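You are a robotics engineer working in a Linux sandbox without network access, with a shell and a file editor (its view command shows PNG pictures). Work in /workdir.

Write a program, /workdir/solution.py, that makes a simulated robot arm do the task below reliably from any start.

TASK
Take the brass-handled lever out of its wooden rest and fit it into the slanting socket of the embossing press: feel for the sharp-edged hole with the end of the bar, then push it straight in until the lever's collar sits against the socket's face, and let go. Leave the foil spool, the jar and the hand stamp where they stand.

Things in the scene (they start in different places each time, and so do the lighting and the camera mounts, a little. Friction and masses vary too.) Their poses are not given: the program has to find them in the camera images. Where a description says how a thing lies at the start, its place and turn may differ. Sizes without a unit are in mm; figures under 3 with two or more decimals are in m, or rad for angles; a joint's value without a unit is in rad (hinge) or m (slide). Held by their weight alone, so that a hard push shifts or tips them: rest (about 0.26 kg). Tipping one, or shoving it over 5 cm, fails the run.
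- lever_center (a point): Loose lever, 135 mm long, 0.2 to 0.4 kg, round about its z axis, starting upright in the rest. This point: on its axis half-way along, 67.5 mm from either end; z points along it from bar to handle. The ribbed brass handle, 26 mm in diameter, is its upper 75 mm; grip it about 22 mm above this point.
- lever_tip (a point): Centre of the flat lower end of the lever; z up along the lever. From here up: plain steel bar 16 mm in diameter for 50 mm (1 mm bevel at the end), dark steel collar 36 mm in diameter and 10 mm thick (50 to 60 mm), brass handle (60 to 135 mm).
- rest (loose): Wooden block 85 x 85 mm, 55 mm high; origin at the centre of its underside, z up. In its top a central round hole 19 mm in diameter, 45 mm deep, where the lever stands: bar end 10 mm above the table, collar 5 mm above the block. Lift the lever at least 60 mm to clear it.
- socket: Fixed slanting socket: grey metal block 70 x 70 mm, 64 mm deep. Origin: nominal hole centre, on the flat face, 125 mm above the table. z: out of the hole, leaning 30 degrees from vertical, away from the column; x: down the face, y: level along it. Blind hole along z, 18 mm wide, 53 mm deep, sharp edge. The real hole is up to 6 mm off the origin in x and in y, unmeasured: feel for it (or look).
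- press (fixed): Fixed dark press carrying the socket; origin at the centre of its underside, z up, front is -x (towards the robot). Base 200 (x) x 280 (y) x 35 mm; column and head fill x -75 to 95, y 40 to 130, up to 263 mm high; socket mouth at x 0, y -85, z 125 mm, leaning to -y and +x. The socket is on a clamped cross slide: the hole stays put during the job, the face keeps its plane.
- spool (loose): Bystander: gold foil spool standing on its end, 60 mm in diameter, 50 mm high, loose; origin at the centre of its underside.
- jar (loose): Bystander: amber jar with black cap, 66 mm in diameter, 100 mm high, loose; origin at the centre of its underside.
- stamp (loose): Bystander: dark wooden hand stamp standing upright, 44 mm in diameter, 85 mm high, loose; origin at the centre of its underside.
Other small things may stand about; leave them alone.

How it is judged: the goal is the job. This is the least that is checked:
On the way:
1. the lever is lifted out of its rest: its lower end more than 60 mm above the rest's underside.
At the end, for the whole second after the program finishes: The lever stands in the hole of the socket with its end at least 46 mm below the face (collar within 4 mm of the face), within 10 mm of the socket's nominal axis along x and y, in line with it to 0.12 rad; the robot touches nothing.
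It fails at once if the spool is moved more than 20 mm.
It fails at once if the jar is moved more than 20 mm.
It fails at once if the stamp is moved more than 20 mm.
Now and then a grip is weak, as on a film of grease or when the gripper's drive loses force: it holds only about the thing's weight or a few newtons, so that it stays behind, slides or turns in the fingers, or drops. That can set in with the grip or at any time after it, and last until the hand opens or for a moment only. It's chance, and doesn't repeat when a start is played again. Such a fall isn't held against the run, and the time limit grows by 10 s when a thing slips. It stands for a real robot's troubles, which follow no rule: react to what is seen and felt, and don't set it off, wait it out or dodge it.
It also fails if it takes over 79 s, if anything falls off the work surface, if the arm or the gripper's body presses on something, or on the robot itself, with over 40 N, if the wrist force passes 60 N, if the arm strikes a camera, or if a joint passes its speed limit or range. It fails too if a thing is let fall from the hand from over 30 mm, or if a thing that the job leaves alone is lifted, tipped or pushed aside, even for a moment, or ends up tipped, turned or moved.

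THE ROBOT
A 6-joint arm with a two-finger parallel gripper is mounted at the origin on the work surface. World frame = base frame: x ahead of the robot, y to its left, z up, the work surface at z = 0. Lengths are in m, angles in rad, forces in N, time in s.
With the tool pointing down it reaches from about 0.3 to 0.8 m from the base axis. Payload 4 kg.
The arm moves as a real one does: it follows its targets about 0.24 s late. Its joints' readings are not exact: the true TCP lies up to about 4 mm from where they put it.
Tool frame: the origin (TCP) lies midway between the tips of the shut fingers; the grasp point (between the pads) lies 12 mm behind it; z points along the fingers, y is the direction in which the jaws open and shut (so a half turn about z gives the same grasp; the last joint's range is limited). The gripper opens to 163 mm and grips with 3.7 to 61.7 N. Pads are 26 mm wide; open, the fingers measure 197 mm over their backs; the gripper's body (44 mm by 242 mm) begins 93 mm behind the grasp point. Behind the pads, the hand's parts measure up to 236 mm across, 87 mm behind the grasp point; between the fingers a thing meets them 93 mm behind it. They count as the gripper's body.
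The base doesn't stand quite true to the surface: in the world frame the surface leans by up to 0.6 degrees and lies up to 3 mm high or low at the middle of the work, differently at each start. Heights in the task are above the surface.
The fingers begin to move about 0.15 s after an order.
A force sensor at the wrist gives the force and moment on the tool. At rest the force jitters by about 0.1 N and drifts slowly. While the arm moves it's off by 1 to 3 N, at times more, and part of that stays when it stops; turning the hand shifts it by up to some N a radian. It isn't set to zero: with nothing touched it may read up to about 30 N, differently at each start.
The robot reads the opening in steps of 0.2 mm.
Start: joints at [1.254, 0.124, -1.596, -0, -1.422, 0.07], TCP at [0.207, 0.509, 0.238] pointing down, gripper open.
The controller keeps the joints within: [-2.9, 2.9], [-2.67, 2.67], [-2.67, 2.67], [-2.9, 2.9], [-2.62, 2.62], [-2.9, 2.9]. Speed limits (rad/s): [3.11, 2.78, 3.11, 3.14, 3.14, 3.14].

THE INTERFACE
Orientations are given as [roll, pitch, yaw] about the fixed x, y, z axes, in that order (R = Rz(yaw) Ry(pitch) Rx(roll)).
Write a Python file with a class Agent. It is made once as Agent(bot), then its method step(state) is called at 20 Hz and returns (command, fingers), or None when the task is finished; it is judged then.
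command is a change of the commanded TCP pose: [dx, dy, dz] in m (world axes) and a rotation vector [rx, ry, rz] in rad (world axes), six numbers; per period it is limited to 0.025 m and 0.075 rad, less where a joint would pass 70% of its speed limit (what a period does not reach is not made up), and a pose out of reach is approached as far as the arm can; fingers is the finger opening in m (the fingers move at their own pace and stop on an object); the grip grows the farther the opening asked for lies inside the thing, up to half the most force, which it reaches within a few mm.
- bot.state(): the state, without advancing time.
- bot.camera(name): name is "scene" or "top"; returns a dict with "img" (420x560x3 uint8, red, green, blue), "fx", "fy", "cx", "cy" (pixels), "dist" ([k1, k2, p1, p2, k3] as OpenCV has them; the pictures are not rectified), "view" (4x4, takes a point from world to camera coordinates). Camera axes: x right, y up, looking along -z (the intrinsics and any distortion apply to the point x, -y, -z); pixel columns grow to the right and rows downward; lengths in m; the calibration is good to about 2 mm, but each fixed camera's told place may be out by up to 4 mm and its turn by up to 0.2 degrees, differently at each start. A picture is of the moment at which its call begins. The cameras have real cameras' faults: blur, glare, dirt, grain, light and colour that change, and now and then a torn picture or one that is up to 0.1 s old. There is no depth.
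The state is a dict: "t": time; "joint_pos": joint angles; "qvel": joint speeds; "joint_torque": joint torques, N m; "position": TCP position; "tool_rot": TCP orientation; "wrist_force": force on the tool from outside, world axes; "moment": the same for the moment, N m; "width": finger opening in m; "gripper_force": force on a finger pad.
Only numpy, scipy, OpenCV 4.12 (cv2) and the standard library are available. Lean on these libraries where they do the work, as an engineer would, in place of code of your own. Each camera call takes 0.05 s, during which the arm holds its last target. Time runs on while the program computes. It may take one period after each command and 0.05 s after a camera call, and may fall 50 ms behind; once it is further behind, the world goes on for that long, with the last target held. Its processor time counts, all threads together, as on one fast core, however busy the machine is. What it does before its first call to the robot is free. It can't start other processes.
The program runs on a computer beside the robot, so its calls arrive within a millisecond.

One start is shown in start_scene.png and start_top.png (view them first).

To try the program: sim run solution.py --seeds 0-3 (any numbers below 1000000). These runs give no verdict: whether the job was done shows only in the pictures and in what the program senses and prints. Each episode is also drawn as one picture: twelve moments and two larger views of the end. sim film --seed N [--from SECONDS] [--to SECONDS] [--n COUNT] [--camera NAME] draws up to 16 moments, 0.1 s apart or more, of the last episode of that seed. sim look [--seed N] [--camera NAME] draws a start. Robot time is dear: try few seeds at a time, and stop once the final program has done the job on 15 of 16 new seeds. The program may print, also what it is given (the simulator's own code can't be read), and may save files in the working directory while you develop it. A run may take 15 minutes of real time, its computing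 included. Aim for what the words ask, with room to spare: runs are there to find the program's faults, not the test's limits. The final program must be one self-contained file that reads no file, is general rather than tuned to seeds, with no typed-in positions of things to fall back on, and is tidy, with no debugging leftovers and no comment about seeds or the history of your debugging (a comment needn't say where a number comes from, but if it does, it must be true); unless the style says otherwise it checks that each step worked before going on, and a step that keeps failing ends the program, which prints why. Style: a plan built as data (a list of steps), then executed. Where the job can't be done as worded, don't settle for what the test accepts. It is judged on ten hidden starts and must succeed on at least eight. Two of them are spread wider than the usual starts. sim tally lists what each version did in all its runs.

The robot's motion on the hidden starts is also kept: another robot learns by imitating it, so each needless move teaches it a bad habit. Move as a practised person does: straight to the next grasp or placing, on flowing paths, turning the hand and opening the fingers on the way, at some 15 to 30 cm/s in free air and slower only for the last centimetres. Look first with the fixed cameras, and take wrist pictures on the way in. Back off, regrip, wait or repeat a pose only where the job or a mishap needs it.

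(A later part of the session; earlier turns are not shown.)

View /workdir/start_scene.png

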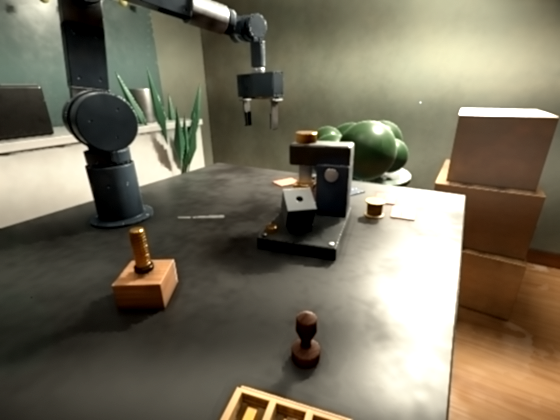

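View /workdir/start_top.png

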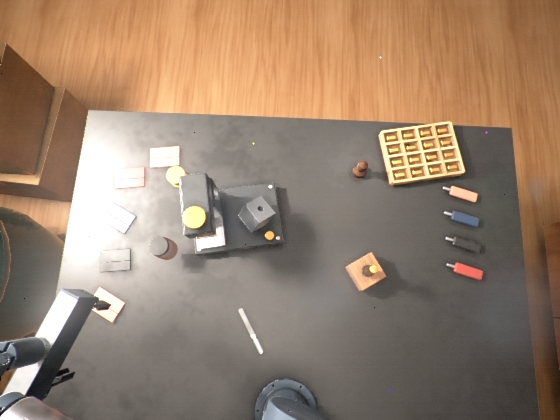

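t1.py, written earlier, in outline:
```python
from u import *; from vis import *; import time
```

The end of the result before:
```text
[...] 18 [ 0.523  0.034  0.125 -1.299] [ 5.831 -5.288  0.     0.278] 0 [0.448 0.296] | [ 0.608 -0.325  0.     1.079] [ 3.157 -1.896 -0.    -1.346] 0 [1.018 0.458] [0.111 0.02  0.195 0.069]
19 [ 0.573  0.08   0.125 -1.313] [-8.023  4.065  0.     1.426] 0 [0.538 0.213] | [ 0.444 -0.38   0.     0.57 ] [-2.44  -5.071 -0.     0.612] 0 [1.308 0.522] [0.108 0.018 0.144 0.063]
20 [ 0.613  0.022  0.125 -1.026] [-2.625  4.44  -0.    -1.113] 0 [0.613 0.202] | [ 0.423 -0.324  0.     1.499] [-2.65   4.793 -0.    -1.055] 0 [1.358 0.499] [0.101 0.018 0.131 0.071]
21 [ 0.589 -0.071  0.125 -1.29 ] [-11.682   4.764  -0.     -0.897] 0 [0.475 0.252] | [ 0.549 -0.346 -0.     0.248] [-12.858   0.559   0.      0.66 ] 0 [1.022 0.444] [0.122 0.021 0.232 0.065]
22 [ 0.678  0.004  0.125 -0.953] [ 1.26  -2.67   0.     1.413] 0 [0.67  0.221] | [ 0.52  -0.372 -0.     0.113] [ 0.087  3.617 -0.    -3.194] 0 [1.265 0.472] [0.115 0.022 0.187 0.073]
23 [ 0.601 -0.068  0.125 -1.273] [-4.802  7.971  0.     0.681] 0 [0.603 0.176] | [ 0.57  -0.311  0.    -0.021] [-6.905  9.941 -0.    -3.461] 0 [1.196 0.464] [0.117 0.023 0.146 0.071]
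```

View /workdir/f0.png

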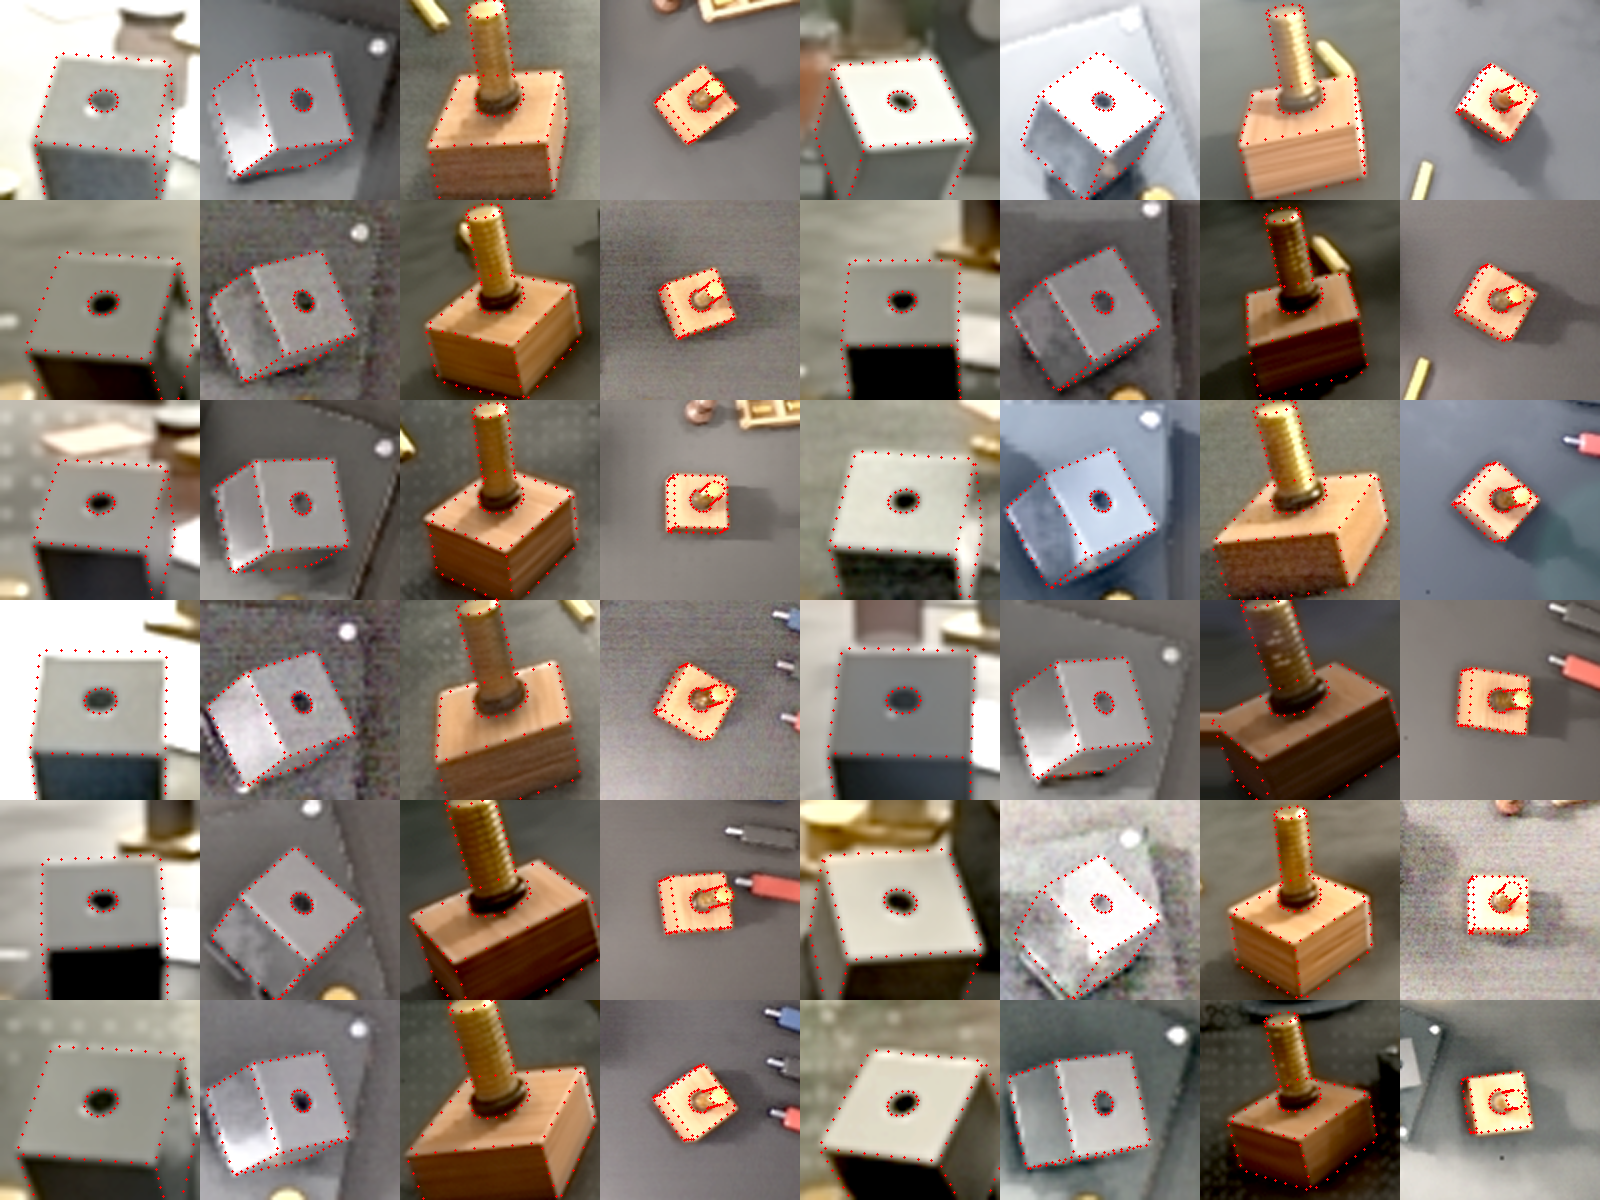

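```bash
cd /workdir; cat vis.py > exp1.py; cat >> exp1.py <<'E'
import pickle
from scipy.interpolate import BPoly
DT=.05
def tri(views,pts):
    A=[np.eye(3)-np.outer(*[unit(p-v.eye)]*2) for v,p in zip(views,pts)]
    return np.linalg.solve(sum(A),sum(a@p for a,p in zip(A,pts)))
def rot(s): return Rotation.from_euler('xyz',s['tool_rot']).as_matrix()
class Agent:
    def __init__(s,bot):
        s.bot=bot;s.s=bot.state();s.p=s.s['position'].copy();s.R=rot(s.s);s.f=.163;s.log=[];s.pics={};s.g=s.run();s.tag=''
    def step(s,st):
        s.s=st
        c=next(s.g,None)
        s.log.append(dict(st,cp=s.p.copy(),cR=s.R.copy(),tag=s.tag))
        if c is None:
            k='%08d'%(abs(s.pics['start'][1][0]['view'][0,3])*1e9%1e8);print('KEY',k)
            pickle.dump((s.log,s.pics,s.info),open(f'd/t{k}.pkl','wb'))
        return c
    def cmd(s,p,R=None):
        R=s.R if R is None else R
        c=np.r_[p-s.p,Rotation.from_matrix(R@s.R.T).as_rotvec()];s.p=np.array(p);s.R=R
        return c,s.f
    def wait(s,T):
        for i in range(round(T/DT)): yield s.cmd(s.p)
    def move(s,pts,R,T,w=(0,1)):
        c=BPoly(np.array([s.p,*pts])[:,None],[0,1])(np.linspace(0,1,200));L=np.r_[0,np.cumsum(np.linalg.norm(np.diff(c,axis=0),axis=1))]
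        R0=s.R;rv=Rotation.from_matrix(R@R0.T).as_rotvec();n=round(T/DT)
        for i in range(1,n+1):
            u=i/n;u=u*u*(3-2*u);a=np.clip((u-w[0])/(w[1]-w[0]),0,1);a=a*a*(3-2*a)
            yield s.cmd(np.array([np.interp(u*L[-1],L,c[:,k]) for k in range(3)]),turn(a*rv)@R0)
    def shoot(s,name,n=3):
        s.pics[name]=[[s.bot.camera(c) for i in range(n)] for c in('scene','top')]+[s.bot.state()]
        return s.pics[name][:2]
    def run(s):
        V=[View(x) for x in s.shoot('start')]
        p=find_socket(V)[0];r=find_rest(V)[0]
        P=np.array([best(lambda x:v.match(*placed(v,SOCKET,x)),p,[.016,.016,1e-5,.2])[0] for v in V])
        Q=np.array([best(lambda x:v.match(*placed(v,REST,x))+v.match(*lever(v,x[:,:3]+.01*Z,Z,.045)),r,[.016,.016,1e-5,.2])[0] for v in V])
        hole=tri(V,P[:,:3]);yaw=P[:,3].mean();rest=tri(V,Q[:,:3]);print(hole,yaw,rest,s.bot.state()['t'])
        s.info=dict(P=P,Q=Q,hole=hole,yaw=yaw,rest=rest)
        S=turn(yaw*Z)@TILT;ax=S[:,2];F=np.diag([1,-1,-1.])
        g=np.r_[rest[:2],rest[2]/2+.0875];s.f=.06;s.tag='reach'
        yield from s.move([np.array([.3,.38,.42]),np.array([.42,0,.36]),g+.27*Z,g+.15*Z,g],turn(yaw*Z)@F,4.6,(0,.85))
        yield from s.wait(.4);s.tag='close';s.f=.015
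        yield from s.wait(1.2);s.shoot('grip');s.tag='lift'
        hv=hole+(.0775+.02)*ax
        yield from s.move([g+.1*Z,g+.17*Z,g+.2*Z,hv+.09*ax,hv],S@F,3.,(.25,.9));s.tag='hover'
        yield from s.wait(1);s.shoot('hover');s.tag='side'
        yield from s.move([s.p+.018*S[:,1]-.008*ax],s.R,.6)
        yield from s.wait(.6);s.shoot('side');s.tag='touch';f0=s.s['wrist_force'].copy()
        for i in range(80):
            if (s.s['wrist_force']-f0)@ax>4: break
            yield s.cmd(s.p-.0003*ax)
        s.tag='hold'
        yield from s.wait(1);s.shoot('touch');s.tag='slide'
        for i in range(60):
            f=(s.s['wrist_force']-f0)@ax
            yield s.cmd(s.p-.0004*S[:,1]+ax*np.clip((f-6)*2e-5,-.0003,.0003))
            if np.linalg.norm(s.s['wrist_force']-f0)>25: break
        yield from s.wait(.5);s.shoot('end')
E
cat > go.sh <<'E'
sim run $1 --seeds $2 > log; python3 - <<'P'
import re,os
t=open('log').read()
for b in re.split(r'(?m)^(?=seed \d+:)',t):
    m=re.search(r'KEY (\d+)',b)
    if m: os.rename(f'd/t{m[1]}.pkl','d/r%s.pkl'%re.match(r'seed (\d+)',b)[1])
P
grep -v KEY log
E
bash go.sh exp1.py 0-1
```

```text
seed 0: ran (21.17 s, 0.53 s of it while the program computed)
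  peaks (forces smoothed over 0.04 s; joint_speed as a share of its limit): {'wrist_N': 9.57, 'joint_speed': 0.27}
  printed:
    [0.58939145 0.04977538 0.13145932] -1.3025598160338678 [ 0.56729489 -0.28063223  0.00612836] 0.825
seed 1: ran (21.17 s, 0.53 s of it while the program computed)
  peaks (forces smoothed over 0.04 s; joint_speed as a share of its limit): {'wrist_N': 9.69, 'joint_speed': 0.3}
  printed:
    [0.64256157 0.1406624  0.12194756] -0.803076481930757 [ 0.44486925 -0.28549027 -0.00443838] 0.825
seed 0 drawn, picture: /workdir/pics/film_26_0.png
seed 1 drawn, picture: /workdir/pics/film_26_1.png
2 run
```

View /workdir/pics/film_26_0.png

```bash
cd /workdir; cat > t2.py <<'E'
from t1 import *
rows=[]
for s in (0,1):
    log,pics,info=pickle.load(open(f'd/r{s}.pkl','rb'))
    f0=log[0]['wrist_force'];m0=log[0]['moment']
    for i,l in enumerate(log):
        if (s==0 or l['tag'] in('close','touch','slide')) and (i%(8 if l['tag']=='reach' else 3)==0): print(l['tag'],round(l['t'],2),l['position']*1e3,(l['cp']-l['position'])*1e3,l['wrist_force']-f0,l['moment']-m0,round(l['width']*1e3,1),round(l['gripper_force'],1))
    for c in (0,1):
        rows.append(np.hstack([tile(View(pics[k][c]),info['hole']+.04*Z if k!='grip' else info['rest']+.1*Z,[],42,4) for k in('grip','hover','side','touch','end')]))
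cv2.imwrite('z.png',np.vstack(rows))
E
sed -i 's/precision=3/precision=3/' t1.py; python3 t2.py | sed -E 's/(\.[0-9]{2})[0-9]/\1/g; s/  +/ /g'
```

View /workdir/z.png

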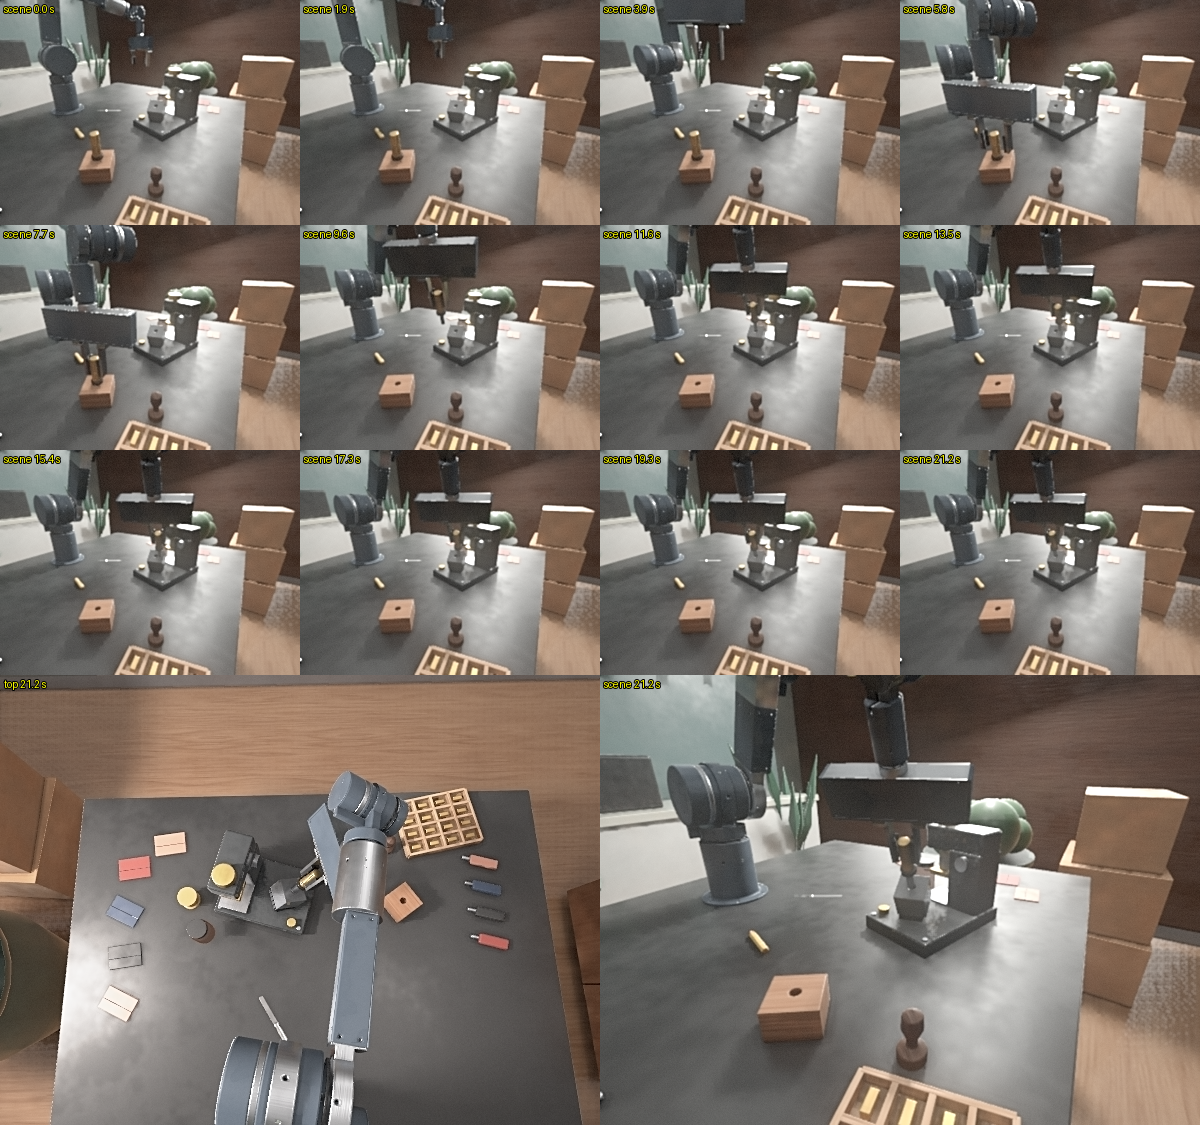

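```text
reach 0.0 [207.28 508.88 237.67] [ 0.14 -0.20 0.27] [0. 0. 0.] [0. 0. 0.] 163.3 0.0
reach 1.23 [208.61 506.01 241.86] [ 9.68 -13.56 15.86] [ 0.06 0.14 -0.44] [0.01 0.00 0.00] 122.7 0.0
reach 1.62 [226.22 482. 271.29] [ 18.74 -36.81 23.95] [0.04 1.10 0.44] [ 0.01 -0.00 0.00] 60.5 0.0
reach 2.02 [256.96 423.59 307.73] [ 26.79 -59.13 22.00] [ 0.95 0.63 -0.81] [-0.00 -0.00 -0.00] 60.0 0.0
reach 2.42 [298.60 335.00 338.85] [ 31.72 -76.68 12.07] [ 1.08 -0.05 -0.75] [-0.05 0.03 0.01] 60.0 0.0
reach 2.83 [346.86 224.44 355.83] [ 34.69 -86.88 1.88] [ 1.89 -0.81 0.24] [-0.11 0.04 0.02] 60.0 0.0
reach 3.23 [395.80 101.59 357.36] [ 39.07 -89.52 -6.66 ] [ 2.28 -4.60 0.41] [-0.17 0.13 0.06] 60.0 0.0
reach 3.62 [448.47 -21.52 346.70] [ 38.88 -86.93 -18.51] [ 1.59 -5.42 -1.34] [-0.17 0.18 0.09] 60.0 0.0
reach 4.03 [ 499.40 -137.49 318.86] [ 34.44 -73.57 -36.37] [ 1.01 -5.24 0.17] [-0.13 0.21 0.13] 60.0 0.0
reach 4.42 [ 541.38 -229.90 263.40] [ 20.08 -39.11 -58.31] [ 0.43 -6.64 0.03] [-0.16 0.23 0.13] 60.0 0.0
reach 4.83 [ 563.20 -273.13 186.53 ] [ 3.83 -7.00 -54.51] [ 1.23 -6.63 -0.58] [-0.14 0.23 0.14] 60.0 0.0
reach 5.22 [ 567.04 -279.58 120.67] [ 0.25 -1.04 -26.83] [ 1.62 -6.98 -0.23] [-0.13 0.25 0.13] 60.0 0.0
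reach 5.62 [ 567.42 -280.15 93.88] [-0.13 -0.47 -3.32] [ 0.55 -6.17 -0.30] [-0.12 0.25 0.13] 60.0 0.0
close 5.92 [ 567.66 -280.30 92.06] [-0.36 -0.33 -1.50] [ 1.08 -6.44 -0.00] [-0.13 0.24 0.13] 60.0 0.0
close 6.08 [ 567.53 -280.25 91.65] [-0.23 -0.38 -1.08] [ 0.85 -6.26 -0.12 ] [-0.11 0.25 0.13] 47.7 0.0
close 6.22 [ 567.53 -280.33 91.50] [-0.24 -0.29 -0.93] [ 0.25 -6.92 0.72] [-0.16 0.39 0.14 ] 25.4 30.9
close 6.38 [ 567.54 -280.32 91.50] [-0.24 -0.31 -0.94 ] [ 0.58 -6.31 0.39] [-0.13 0.40 0.13] 25.4 30.9
close 6.53 [ 567.53 -280.32 91.5 ] [-0.24 -0.31 -0.93] [ 0.42 -6.40 0.42 ] [-0.12 0.39 0.12] 25.4 30.9
close 6.67 [ 567.54 -280.32 91.51 ] [-0.24 -0.30 -0.94] [ 0.44 -6.4 0.62] [-0.13 0.40 0.13] 25.4 30.9
close 6.83 [ 567.54 -280.32 91.50] [-0.25 -0.31 -0.94] [ 0.55 -6.36 0.59] [-0.12 0.39 0.13 ] 25.4 30.9
close 6.97 [ 567.55 -280.32 91.47] [-0.25 -0.30 -0.90] [ 0.36 -6.33 2.96] [-0.14 0.41 0.13] 25.4 30.9
lift 7.42 [ 567.54 -280.33 91.48] [-0.25 -0.29 2.27] [ 0.32 -6.36 2.83] [-0.13 0.42 0.13] 25.4 30.9
lift 7.58 [ 567.54 -280.33 91.48 ] [-0.25 -0.29 11.42] [ 0.38 -6.34 2.98] [-0.14 0.41 0.13] 25.4 30.9
lift 7.72 [ 565.08 -279.29 92.37] [ 2.21 -1.32 24.96] [ 1.15 -6.37 -5.05] [-0.18 0.08 0.14] 25.4 30.8
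lift 7.88 [ 564.85 -279.19 102.98] [ 2.46 -1.33 33.42] [ 0.82 -5.76 -4.08] [-0.10 0.25 0.13] 25.4 30.8
lift 8.03 [ 566.94 -280.07 121.38] [ 0.45 0.01 38.05 ] [ 0.34 -6.00 -4.73] [-0.05 0.37 0.13] 25.4 30.9
lift 8.18 [ 567.38 -280.27 141.35] [ 0.36 2.03 44.34] [ 0.27 -5.97 -4.15] [-0.11 0.25 0.13] 25.4 30.8
lift 8.32 [ 567.36 -280.26 164.64 ] [ 1.48 7.90 49.36] [ 0.90 -7.83 -3.51] [-0.12 0.24 0.12] 25.4 30.8
lift 8.47 [ 567.6 -278.48 191.07] [ 4.03 21.26 49.53] [ 0.25 -6.92 -2.50] [-0.13 0.24 0.13] 25.4 25.4
lift 8.62 [ 568.63 -271.17 218.83] [ 7.60 39.88 40.06] [ 0.50 -7.99 -4.44] [-0.19 0.27 0.13] 25.4 30.8
lift 8.78 [ 572.22 -254.08 244.31 ] [ 9.32 53.84 23.97] [ 2.11 -6.93 -3.78] [-0.25 0.25 0.11] 25.4 30.8
lift 8.93 [ 577.16 -228.79 262.79] [ 9.62 60.87 9.00] [ 0.13 -6.78 -2.92] [-0.33 0.22 0.11] 25.4 30.9
lift 9.07 [ 582.29 -198.81 271.24] [ 9.36 62.79 0.16] [ 0.58 -6.99 -3.76] [-0.49 0.17 0.09] 25.4 30.9
lift 9.22 [ 587.47 -167.42 274.19] [ 8.45 61.88 -6.09] [ 0.15 -6.53 -5.11] [-0.65 0.13 0.07] 25.4 30.8
lift 9.38 [ 592.36 -136.38 273.44] [ 7.07 59.04 -11.02 ] [ 0.54 -6.39 -4.52] [-0.83 0.06 0.06] 25.4 30.8
lift 9.53 [ 596.62 -106.74 269.79] [ 5.40 54.45 -15.01] [ 0.77 -5.79 -5.37] [-0.97 0.02 0.04] 25.4 30.8
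lift 9.68 [601.24 -79.58 265.72] [ 2.31 48.33 -20.15] [ 1.81 -7.01 -4.15] [-1.11 -0.03 -0.00] 25.4 30.8
lift 9.82 [603. -53.18 257.13] [ 0.98 38.07 -21.65] [ 1.36 -5.66 -5.52] [-1.14 -0.02 0.01] 25.4 30.9
lift 9.97 [603.33 -31.09 244.21] [ 0.17 26.66 -18.40] [-0.40 -5.21 -5.85] [-1.16 -0.01 0.02] 25.4 30.8
lift 10.12 [603.48 -15.02 233.57] [ -0.78 16.15 -14.96] [ 1.15 -4.85 -6.23] [-1.16 -0.03 0.01] 25.4 30.8
lift 10.28 [603.27 -4.90 226.09] [ -0.95 7.67 -10.19] [ 0.34 -6.23 -5.56] [-1.21 -0.02 0.02] 25.4 30.9
hover 10.43 [602.66 0.33 220.25] [-0.35 2.43 -4.35] [ 0.85 -5.46 -5.66] [-1.19 -0.01 0.02] 25.4 30.8
hover 10.57 [602.56 2.17 217.73] [-0.25 0.59 -1.83] [ 0.45 -5.82 -5.41] [-1.20 -0.00 0.01] 25.4 30.9
hover 10.72 [602.69 2.71 217.18] [-0.38 0.05 -1.28] [ 0.68 -6.01 -5.27 ] [-1.20 -0.01 0.01] 25.4 30.8
hover 10.88 [602.60 2.97 216.92] [-0.29 -0.20 -1.02] [ 0.58 -5.79 -5.15] [-1.21 -0.01 0.03 ] 25.4 30.9
hover 11.03 [602.53 3.12 216.78] [-0.22 -0.35 -0.89 ] [ 0.62 -5.73 -5.33] [-1.2 -0.01 0.01] 25.4 30.9
hover 11.18 [602.50 3.18 216.73] [-0.19 -0.41 -0.83] [ 0.45 -5.9 -5.57] [-1.20 0.00 0.02] 25.4 30.8
side 11.32 [602.49 3.21 216.73] [ 0.13 -0.28 -0.97 ] [ 0.41 -5.81 -5.59 ] [-1.20 0.00 0.02] 25.4 30.9
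side 11.78 [602.48 3.26 216.70] [ 4.05 1.73 -2.60] [ 0.61 -5.87 -5.46 ] [-1.21 -0.00 0.02] 25.4 30.9
side 11.93 [602.82 4.28 216.45] [ 9.64 3.86 -4.87] [ 0.60 -6.01 -5.42] [-1.21 0.02 0.05 ] 25.4 30.9
side 12.07 [607.16 6.45 214.81] [10.23 4.30 -5.32] [ 0.72 -5.61 -5.51] [-1.20 -0.00 0.02] 25.4 30.9
side 12.22 [613.13 9.06 211.89] [ 5.47 2.33 -2.93 ] [ 0.64 -5.64 -5.32] [-1.20 -0.01 0.00] 25.4 30.8
side 12.38 [616.76 11.02 209.85] [ 1.84 0.37 -0.88] [ 0.46 -5.50 -5.55] [-1.20 -0.02 0.02 ] 25.4 30.9
side 12.53 [618.06 11.64 209.81] [ 0.54 -0.24 -0.84] [ 0.76 -5.59 -5.61] [-1.19 -0.02 0.00] 25.4 30.8
side 12.68 [618.54 11.74 210.13] [ 0.06 -0.34 -1.17 ] [ 0.74 -5.72 -5.60] [-1.19 -0.02 0.03] 25.4 30.9
touch 12.82 [618.67 11.79 209.97 ] [-0.10 -0.25 -1.26] [ 0.95 -5.57 -5.53] [-1.20 -0.02 0.01] 25.4 30.9
touch 13.28 [618.80 11.88 209.78] [-0.35 0.09 -1.85] [ 0.82 -5.90 -5.66] [-1.20 -0.01 0.01] 25.4 30.8
touch 13.43 [619.12 12.03 209.71] [-0.79 0.37 -2.56] [ 0.48 -5.64 -5.38] [-1.20 -0.01 0.02] 25.4 30.9
touch 13.57 [619.60 12.31 209.60] [-1.39 0.53 -3.23] [ 0.46 -5.85 -5.59] [-1.20 -0.00 0.03] 25.4 30.9
touch 13.72 [619.75 12.65 209.06] [-1.66 0.62 -3.47 ] [ 0.47 -6.09 -5.60] [-1.22 -0.01 0.01] 25.4 30.9
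touch 13.88 [618.79 13.35 207.34] [-0.81 0.35 -2.53] [ 0.31 -5.41 -5.32] [-1.19 -0.01 0.03] 25.4 30.9
touch 14.03 [618.38 13.81 206.17] [-0.53 0.33 -2.14] [ 0.31 -5.62 -5.50] [-1.19 -0.00 0.03 ] 25.4 30.8
touch 14.18 [618.18 14.23 205.23] [-0.44 0.34 -1.98] [ 0.42 -5.50 -5.27] [-1.19 -0.00 0.02] 25.4 30.8
touch 14.32 [617.98 14.63 204.30] [-0.36 0.37 -1.83] [ 0.53 -5.70 -5.52] [-1.21 -0.01 0.02] 25.4 30.8
touch 14.47 [617.81 15.06 203.41] [-0.31 0.38 -1.72] [ 0.66 -6.02 -5.39] [-1.20 -0.00 0.01] 25.4 30.9
touch 14.62 [617.68 15.57 202.58] [-0.31 0.30 -1.67] [ 0.56 -6.17 -5.66] [-1.20 -0.00 0.02] 25.4 30.9
hold 14.78 [617.65 15.87 202.03] [-0.35 0.29 -1.64] [ 0.78 -8.68 -1.07] [-1.27 0.12 0.10] 25.4 30.9
hold 14.93 [617.68 15.87 201.97] [-0.39 0.29 -1.58] [ 0.55 -10.35 1.21] [-1.32 0.3 0.20] 25.4 30.9
hold 15.07 [617.69 16.13 202.07] [-0.40 0.03 -1.67] [ 0.13 -11.81 3.70] [-1.42 0.42 0.29] 25.4 30.9
hold 15.22 [617.70 16.16 202.07] [-0.41 0.00 -1.68] [ -0.04 -12.10 4.27] [-1.43 0.45 0.31] 25.4 30.9
hold 15.38 [617.70 16.15 202.06] [-0.41 0.01 -1.67] [ 0.02 -12.22 4.17] [-1.45 0.48 0.32] 25.4 30.9
hold 15.53 [617.71 16.14 202.06] [-0.41 0.02 -1.66] [ -0.10 -12.28 4.17] [-1.45 0.49 0.33] 25.4 30.9
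hold 15.68 [617.71 16.15 202.06] [-0.41 0.01 -1.66] [ 0.10 -12.32 4.34] [-1.44 0.48 0.31] 25.4 30.9
slide 16.12 [617.71 16.15 202.06] [-1.16 -0.3 -1.47] [ 0.13 -12.24 4.13 ] [-1.45 0.47 0.33] 25.4 30.9
slide 16.27 [617.61 16.17 202.08] [-2.17 -0.80 -1.20] [ 0.54 -12.27 4.51] [-1.42 0.34 0.25] 25.4 30.9
slide 16.43 [617.21 16.25 202.22] [-2.89 -1.34 -1.09] [ 1.80 -11.23 2.89] [-1.37 -0.09 -0.00] 25.4 30.9
slide 16.57 [616.60 16.38 202.38] [-3.41 -1.88 -1.10] [ 3.45 -10.39 1.64] [-1.34 -0.45 -0.19] 25.4 30.9
slide 16.73 [615.46 16.58 202.63] [-3.41 -2.47 -1.2 ] [ 3.36 -10.13 1.62] [-1.32 -0.43 -0.21] 25.4 30.9
slide 16.88 [614.43 16.76 202.88] [-3.51 -3.07 -1.27] [ 3.86 -10.68 2.18] [-1.35 -0.49 -0.22] 25.4 30.9
slide 17.02 [613.34 16.95 203.12 ] [-3.54 -3.69 -1.31] [ 3.67 -11.10 2.73] [-1.36 -0.48 -0.22] 25.4 30.9
slide 17.18 [612.25 17.14 203.37] [-3.58 -4.32 -1.34] [ 3.74 -10.70 2.68] [-1.34 -0.49 -0.23] 25.4 30.9
slide 17.32 [610.98 16.93 203.45] [-3.45 -4.50 -1.28] [ 3.24 -9.99 1.23] [-1.26 -0.43 -0.20] 25.4 30.9
slide 17.48 [609.46 16.02 203.16] [-3.08 -3.93 -0.96] [ 2.44 -8.33 -0.77] [-1.09 -0.26 -0.14] 25.4 30.9
slide 17.62 [607.81 14.62 202.67] [-2.60 -2.77 -0.61] [ 1.22 -6.78 -3.64] [-1.13 -0.10 -0.03] 25.4 30.9
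slide 17.77 [606.33 13.79 202.48] [-2.32 -2.11 -0.69] [ 0.57 -5.60 -5.30] [-1.20 -0.02 0.02] 25.4 30.9
slide 17.93 [604.85 12.97 202.42] [-2.04 -1.42 -0.95] [ 0.77 -5.46 -5.60] [-1.20 -0.01 0.02] 25.4 30.9
slide 18.07 [603.51 12.50 202.51] [-1.91 -1.11 -1.34] [ 0.98 -5.4 -5.25 ] [-1.19 -0.02 0.02 ] 25.4 30.9
slide 18.23 [602.6 12.15 202.25] [-2.20 -0.91 -1.39] [ 0.60 -6.12 -5.61] [-1.20 -0.00 0.03 ] 25.4 30.9
slide 18.38 [601.53 11.90 201.96] [-2.34 -0.82 -1.38] [ 0.95 -6.16 -4.83] [-1.21 -0.04 0.01] 25.4 30.8
slide 18.52 [600.35 11.73 201.66] [-2.35 -0.80 -1.37] [ 0.83 -6.06 -5.08] [-1.20 -0.02 0.02] 25.4 30.9
slide 18.68 [599.16 11.56 201.32] [-2.37 -0.78 -1.34] [ 0.89 -5.64 -5.54] [-1.20 -0.03 0.00] 25.4 30.9
slide 18.82 [598.36 11.36 201.09] [-2.77 -0.72 -1.42] [ 2.37 -5.47 -5.64] [-1.18 -0.47 -0.23] 25.4 30.9
slide 18.98 [597.65 11.19 200.97] [-3.26 -0.71 -1.58] [ 5.02 -5.75 -5.36] [-1.07 -1.08 -0.59] 25.4 30.9
slide 19.12 [596.95 11.03 200.83] [-2.97 -0.62 -1.53] [ 7.93 -5.33 -4.38] [-0.88 -1.76 -0.99] 25.4 31.1
slide 19.27 [596.50 10.89 200.82] [-2.51 -0.47 -1.52] [ 9.27 -4.39 -4.56] [-0.73 -2.16 -1.20] 25.4 31.2
slide 19.43 [596.35 10.84 200.83] [-2.37 -0.43 -1.53] [ 9.73 -4.38 -4.51] [-0.69 -2.26 -1.29 ] 25.4 31.3
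slide 19.57 [596.33 10.82 200.82] [-2.34 -0.40 -1.52] [10.04 -4.36 -4.30] [-0.68 -2.29 -1.30] 25.4 31.3
close 5.92 [ 445.21 -285.19 86.75] [-0.34 -0.30 -1.47] [-3.97 1.66 0.00] [ 0.11 -0.01 0.01] 60.0 0.0
close 6.08 [ 445.08 -285.11 86.34] [-0.21 -0.37 -1.06] [-3.83 1.44 0.32] [0.10 0.00 0.01] 47.7 0.0
close 6.22 [ 444.98 -285.26 86.21] [-0.11 -0.22 -0.93] [-4.41 1.16 0.9 ] [0.02 0.08 0.01] 25.4 30.8
close 6.38 [ 444.98 -285.25 86.21] [-0.11 -0.23 -0.93] [-4.51 1.60 1.00] [0.06 0.07 0.00] 25.4 30.8
close 6.53 [ 444.99 -285.26 86.21] [-0.12 -0.22 -0.93] [-4.34 1.37 0.93] [0.06 0.08 0.01] 25.4 30.8
close 6.67 [ 444.99 -285.26 86.22 ] [-0.12 -0.22 -0.93] [-4.38 1.47 0.88] [0.07 0.08 0.01 ] 25.4 30.8
close 6.83 [ 445. -285.25 86.21] [-0.13 -0.23 -0.93] [-4.45 1.53 1.16] [0.07 0.07 0.01 ] 25.4 30.8
close 6.97 [ 445.00 -285.26 86.19] [-0.13 -0.23 -0.91] [-4.52 1.50 3.60] [0.06 0.08 0.02] 25.4 30.8
touch 12.82 [686.77 121.32 200.50] [-0.29 -0.25 -1.30] [-3.16 1.09 -1.68] [-0.44 -0.48 0.05] 25.4 30.8
touch 13.28 [686.76 121.44 200.29] [-0.59 -0.05 -1.87] [-3.04 0.84 -1.83 ] [-0.44 -0.46 0.06] 25.4 30.8
touch 13.43 [686.73 121.61 200.30] [-0.87 0.11 -2.67 ] [-2.78 0.79 -1.87] [-0.45 -0.47 0.07] 25.4 30.8
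touch 13.57 [686.45 121.90 199.65] [-0.90 0.14 -2.79] [-2.96 0.62 -1.72] [-0.43 -0.47 0.06] 25.4 30.8
touch 13.72 [685.71 122.33 197.11] [-0.47 0.03 -1.03] [-2.92 1.03 -2.69] [-0.45 -0.48 0.06 ] 25.4 30.8
touch 13.88 [685.47 122.75 196.97] [-0.54 -0.06 -1.67] [-2.59 0.98 -2.39] [-0.43 -0.47 0.06] 25.4 30.8
touch 14.03 [685.36 123.15 196.97] [-0.75 -0.14 -2.45 ] [-2.73 0.82 -2.47] [-0.43 -0.47 0.06] 25.4 30.8
touch 14.18 [685.02 123.54 196.12 ] [-0.72 -0.20 -2.37] [-2.65 1.01 -1.97] [-0.44 -0.46 0.05] 25.4 30.8
touch 14.32 [684.69 123.93 195.28] [-0.70 -0.26 -2.32 ] [-2.95 0.95 -2.07] [-0.44 -0.47 0.06] 25.4 30.8
touch 14.47 [684.40 124.31 194.55] [-0.72 -0.32 -2.37] [-3.13 0.99 -2.41] [-0.44 -0.46 0.06] 25.4 30.8
touch 14.62 [684.10 124.53 193.78] [-0.74 -0.21 -2.38] [-2.76 1.06 -2.27] [-0.43 -0.46 0.05] 25.4 30.8
slide 16.12 [683.90 124.46 192.99] [-1.26 -0.56 -1.95] [ 0.21 -2.17 7.6 ] [-0.28 -0.32 0.05] 25.4 30.9
slide 16.27 [683.84 124.48 193. ] [-1.96 -1.51 -1.71] [ 0.93 -2.31 8.11] [-0.29 -0.41 0.02] 25.4 30.9
slide 16.43 [683.56 124.45 193.12] [-2.45 -2.41 -1.58] [ 2.28 -1.98 7.22] [-0.19 -0.80 -0.15] 25.4 30.8
slide 16.57 [682.85 124.25 193.33] [-2.51 -3.14 -1.56] [ 2.58 -1.95 7.00] [-0.28 -0.92 -0.17 ] 25.4 30.8
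slide 16.73 [682.03 124.02 193.58] [-2.46 -3.85 -1.57] [ 2.47 -2.22 7.26] [-0.35 -0.95 -0.17] 25.4 30.8
slide 16.88 [681.17 123.81 193.85] [-2.35 -4.58 -1.58] [ 2.85 -2.56 7.08] [-0.38 -0.99 -0.15] 25.4 30.8
slide 17.02 [680.31 123.58 194.13 ] [-2.25 -5.30 -1.59] [ 2.59 -2.63 6.98 ] [-0.39 -0.98 -0.15 ] 25.4 30.8
slide 17.18 [679.35 122.84 194.24] [-2.07 -5.48 -1.50] [ 2.20 -1.44 6.09] [-0.30 -0.86 -0.14] 25.4 30.8
slide 17.32 [678.41 122.02 194.31] [-1.94 -5.55 -1.43] [ 1.47 -1.40 4.96] [-0.27 -0.80 -0.12] 25.4 30.8
slide 17.48 [677.35 120.68 194.23] [-1.71 -5.07 -1.27 ] [ 0.90 -0.66 4.58] [-0.20 -0.67 -0.09] 25.4 30.8
slide 17.62 [676.30 118.28 193.71] [-1.51 -3.51 -0.74] [-0.50 -0.12 3.11] [-0.23 -0.58 -0.06 ] 25.4 30.8
slide 17.77 [675.43 116.49 193.38] [-1.55 -2.52 -0.50] [-1.17 0.39 1.34 ] [-0.31 -0.58 -0.02] 25.4 30.8
slide 17.93 [674.57 115.36 193.29] [-1.62 -2.15 -0.58] [-1.55 0.50 0.13] [-0.37 -0.56 -0.00] 25.4 30.8
slide 18.07 [673.71 114.48 193.29] [-1.71 -2.01 -0.80] [-1.96 0.77 -0.35] [-0.4 -0.54 0.02] 25.4 30.8
slide 18.23 [672.88 113.65 193.29] [-1.83 -1.93 -1.02] [-2.03 -0.02 -0.25] [-0.40 -0.54 0.01 ] 25.4 30.8
slide 18.38 [672.07 112.85 193.29 ] [-1.95 -1.88 -1.19] [-1.51 -0.00 0.43] [-0.38 -0.56 -0.00] 25.4 30.8
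slide 18.52 [671.24 112.06 193.26] [-2.05 -1.87 -1.31] [-1.30 0.04 1.36] [-0.34 -0.62 -0.04 ] 25.4 30.8
slide 18.68 [670.39 111.27 193.21 ] [-2.1 -1.88 -1.34] [-0.14 -0.60 2.19] [-0.30 -0.68 -0.06] 25.4 30.8
slide 18.82 [669.52 110.47 193.15] [-2.09 -1.91 -1.29] [ 0.57 -0.79 3.56] [-0.27 -0.73 -0.08] 25.4 30.8
slide 18.98 [668.74 109.71 193.11] [-2.14 -2.02 -1.16] [ 1.37 -1.32 5.14] [-0.25 -0.79 -0.13 ] 25.4 30.8
slide 19.12 [667.91 108.83 193.18] [-1.58 -1.43 -1.18] [ 1.62 -1.95 5.50] [-0.26 -0.84 -0.13] 25.4 30.8
slide 19.27 [667.13 108.00 193.28] [-0.80 -0.60 -1.28] [ 1.82 -1.69 5.33] [-0.31 -0.81 -0.10] 25.4 30.8
slide 19.43 [666.88 107.73 193.29] [-0.55 -0.33 -1.29] [ 2.02 -1.53 5.50] [-0.26 -0.82 -0.11] 25.4 30.8
slide 19.57 [666.88 107.69 193.28] [-0.54 -0.29 -1.28] [ 2.16 -1.47 5.54] [-0.24 -0.83 -0.14] 25.4 30.8
```

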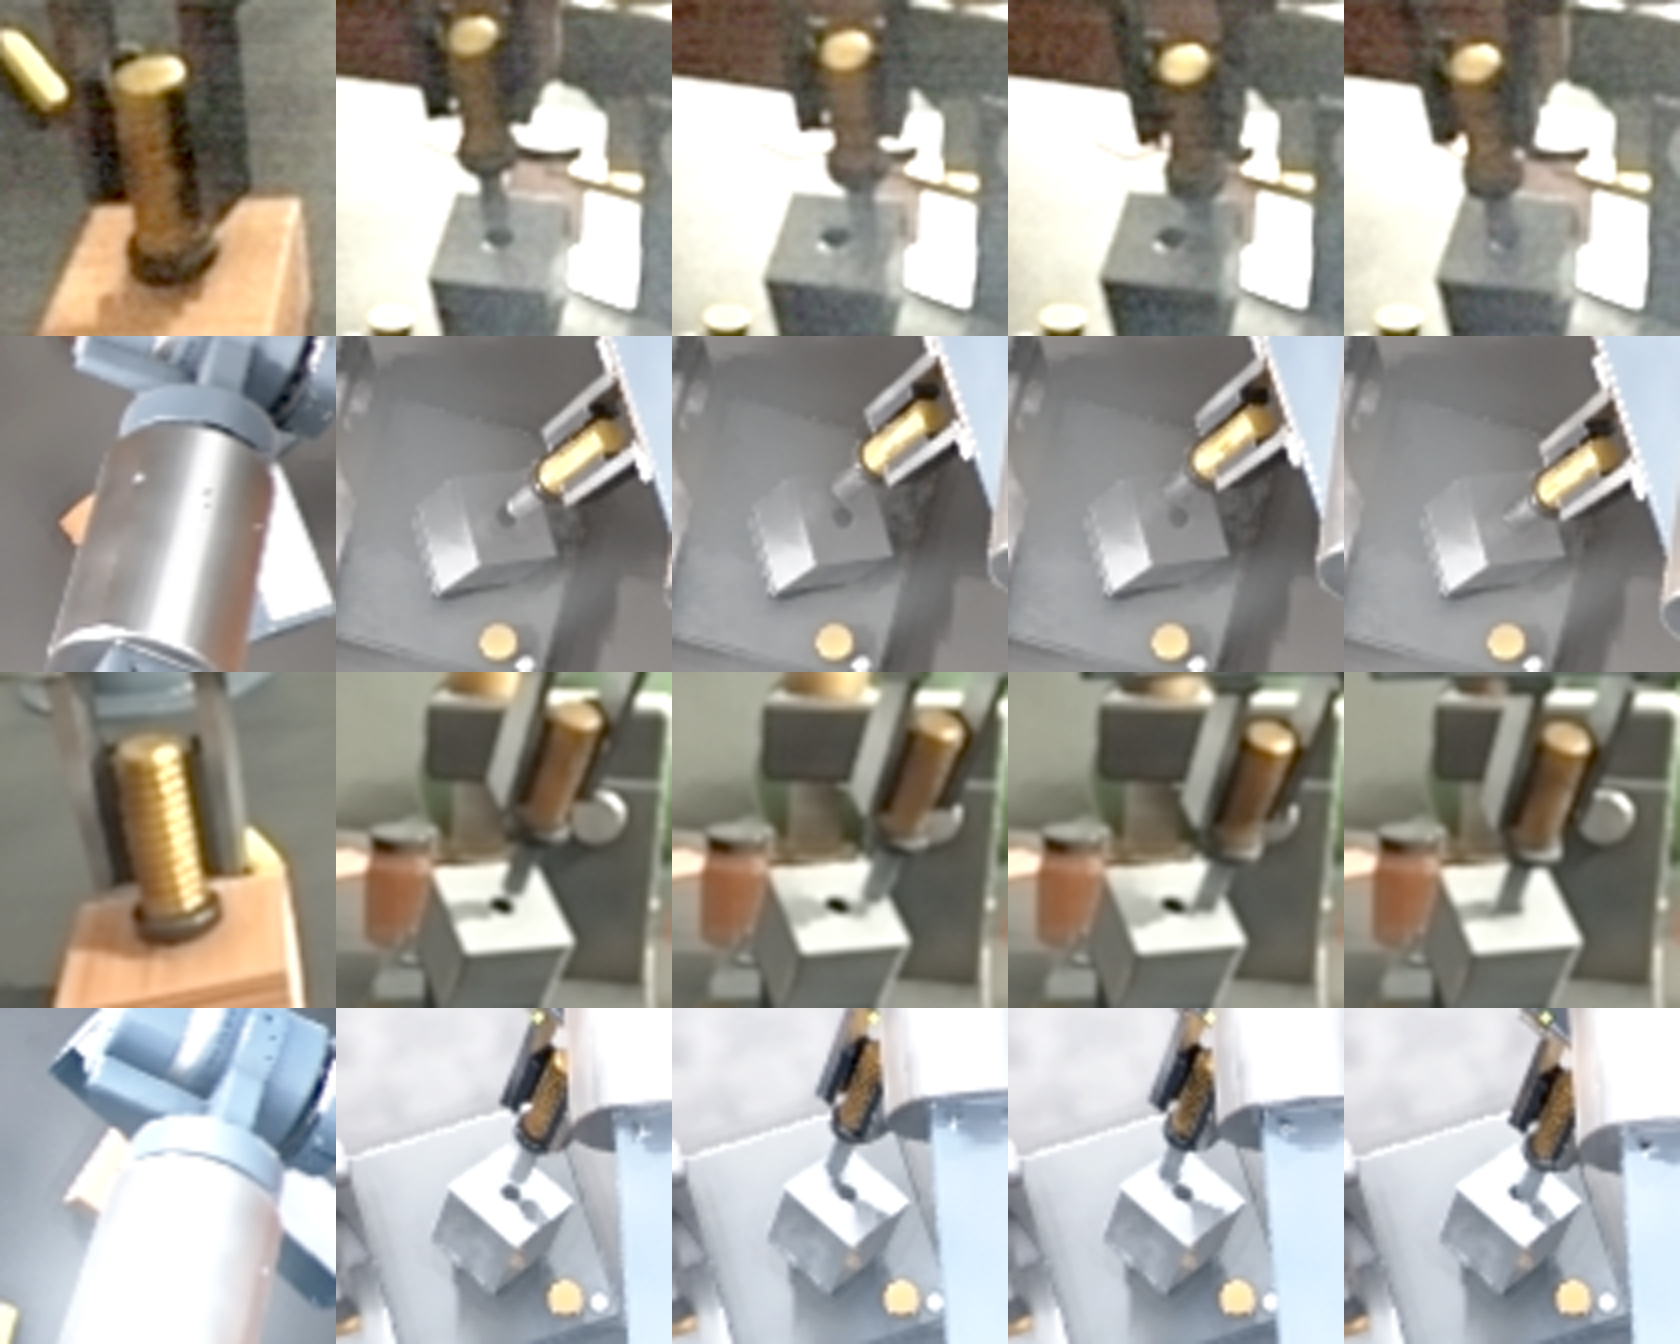

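```bash
cd /workdir; cat > t3.py <<'E'
from t1 import *
from exp1 import rot
rows=[]
for s in (0,1):
    log,pics,info=pickle.load(open(f'd/r{s}.pkl','rb'))
    S=turn(info['yaw']*Z)@TILT;hole=info['hole'];T=[[],[]]
    for k in('hover','side','touch','end'):
        V=[View(x) for x in pics[k][:2]];st=pics[k][2];R=rot(st);tip=st['position']+.0775*R[:,2]
        off=[]
        for v,p in zip(V,info['P']):
            u=unit(p[:3]-v.eye);d=p[:3]-hole;off.append(d-u*(d@u))
        def pose(x):
            x=np.atleast_2d(x);a=np.cos(x[:,3:4])*-R[:,2]+np.sin(x[:,3:4])*R[:,0]
            return st['position']-.012*R[:,2]+x[:,:3]@S.T-.0895*a,a
        def f(x):
            t,a=pose(x);return sum(v.match(*lever(v,t+o,a)) for v,o in zip(V,off))
        for sp in(1e-5,.1):
            x,sc=best(f,[0,0,0,0],[.01,.01,.01,sp],20,60);t,a=pose(x)
            print(s,k,x*[1e3,1e3,1e3,57],round(sc,2),(t[0]-hole)@S*1e3,[v.match(*lever(v,t+o,a)) for v,o in zip(V,off)])
            if sp<.1:
                for c in(0,1):T[c].append(tile(V[c],hole+.06*S[:,2],[lever(V[c],t+off[c],a)],40,5))
    rows+=[np.hstack(t) for t in T]
cv2.imwrite('z.png',np.vstack(rows))
E
python3 t3.py
```

View /workdir/z.png

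```text
0 hover [ 0.471 -0.67  -2.312  0.   ] 0.66 [-0.162 -0.383 18.185] [array([0.279]), array([0.377])]
0 hover [ 2.108 -0.297 -1.371  2.727] 0.69 [-2.804 -0.01  19.221] [array([0.298]), array([0.394])]
0 side [ 1.172 -0.057 -2.753  0.   ] 0.65 [ 0.522 18.211  9.778] [array([0.297]), array([0.358])]
0 side [ 1.578 -0.208 -2.279  0.867] 0.66 [-0.433 18.061 10.259] [array([0.291]), array([0.368])]
0 touch [ 2.78   0.183 -2.084 -0.   ] 0.59 [ 2.207 18.665  1.531] [array([0.274]), array([0.315])]
0 touch [ 2.735  0.233 -2.224 -0.237] 0.59 [ 2.533 18.715  1.393] [array([0.276]), array([0.314])]
0 end [6.809 2.957 3.9   0.   ] 0.61 [ 6.556 -0.251  6.163] [array([0.329]), array([0.284])]
0 end [ 1.758  0.141 -2.006  2.448] 0.65 [-2.338 -3.072  0.325] [array([0.342]), array([0.304])]
1 hover [ 5.133  2.356 -4.543 -0.   ] 0.61 [ 4.679  2.804 16.023] [array([0.286]), array([0.328])]
1 hover [ 5.086  2.459 -4.673 -0.263] 0.62 [ 5.044  2.906 15.894] [array([0.284]), array([0.332])]
1 side [ 4.244  2.844 -4.822  0.001] 0.61 [ 3.77  21.296  7.798] [array([0.287]), array([0.32])]
1 side [ 4.53   2.538 -3.996  0.863] 0.61 [ 2.701 20.99   8.632] [array([0.299]), array([0.311])]
1 touch [ 3.898  2.763 -4.792 -0.   ] 0.73 [ 3.567 21.404 -0.586] [array([0.392]), array([0.34])]
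1 touch [ 3.893  2.687 -4.852 -0.165] 0.73 [ 3.82  21.328 -0.645] [array([0.388]), array([0.345])]
1 end [ 3.276  3.468 -5.024 -0.   ] 0.77 [ 2.961 -1.891 -0.435] [array([0.497]), array([0.276])]
1 end [ 3.912  3.257 -4.427  1.136] 0.78 [ 1.813 -2.102  0.175] [array([0.508]), array([0.277])]
```

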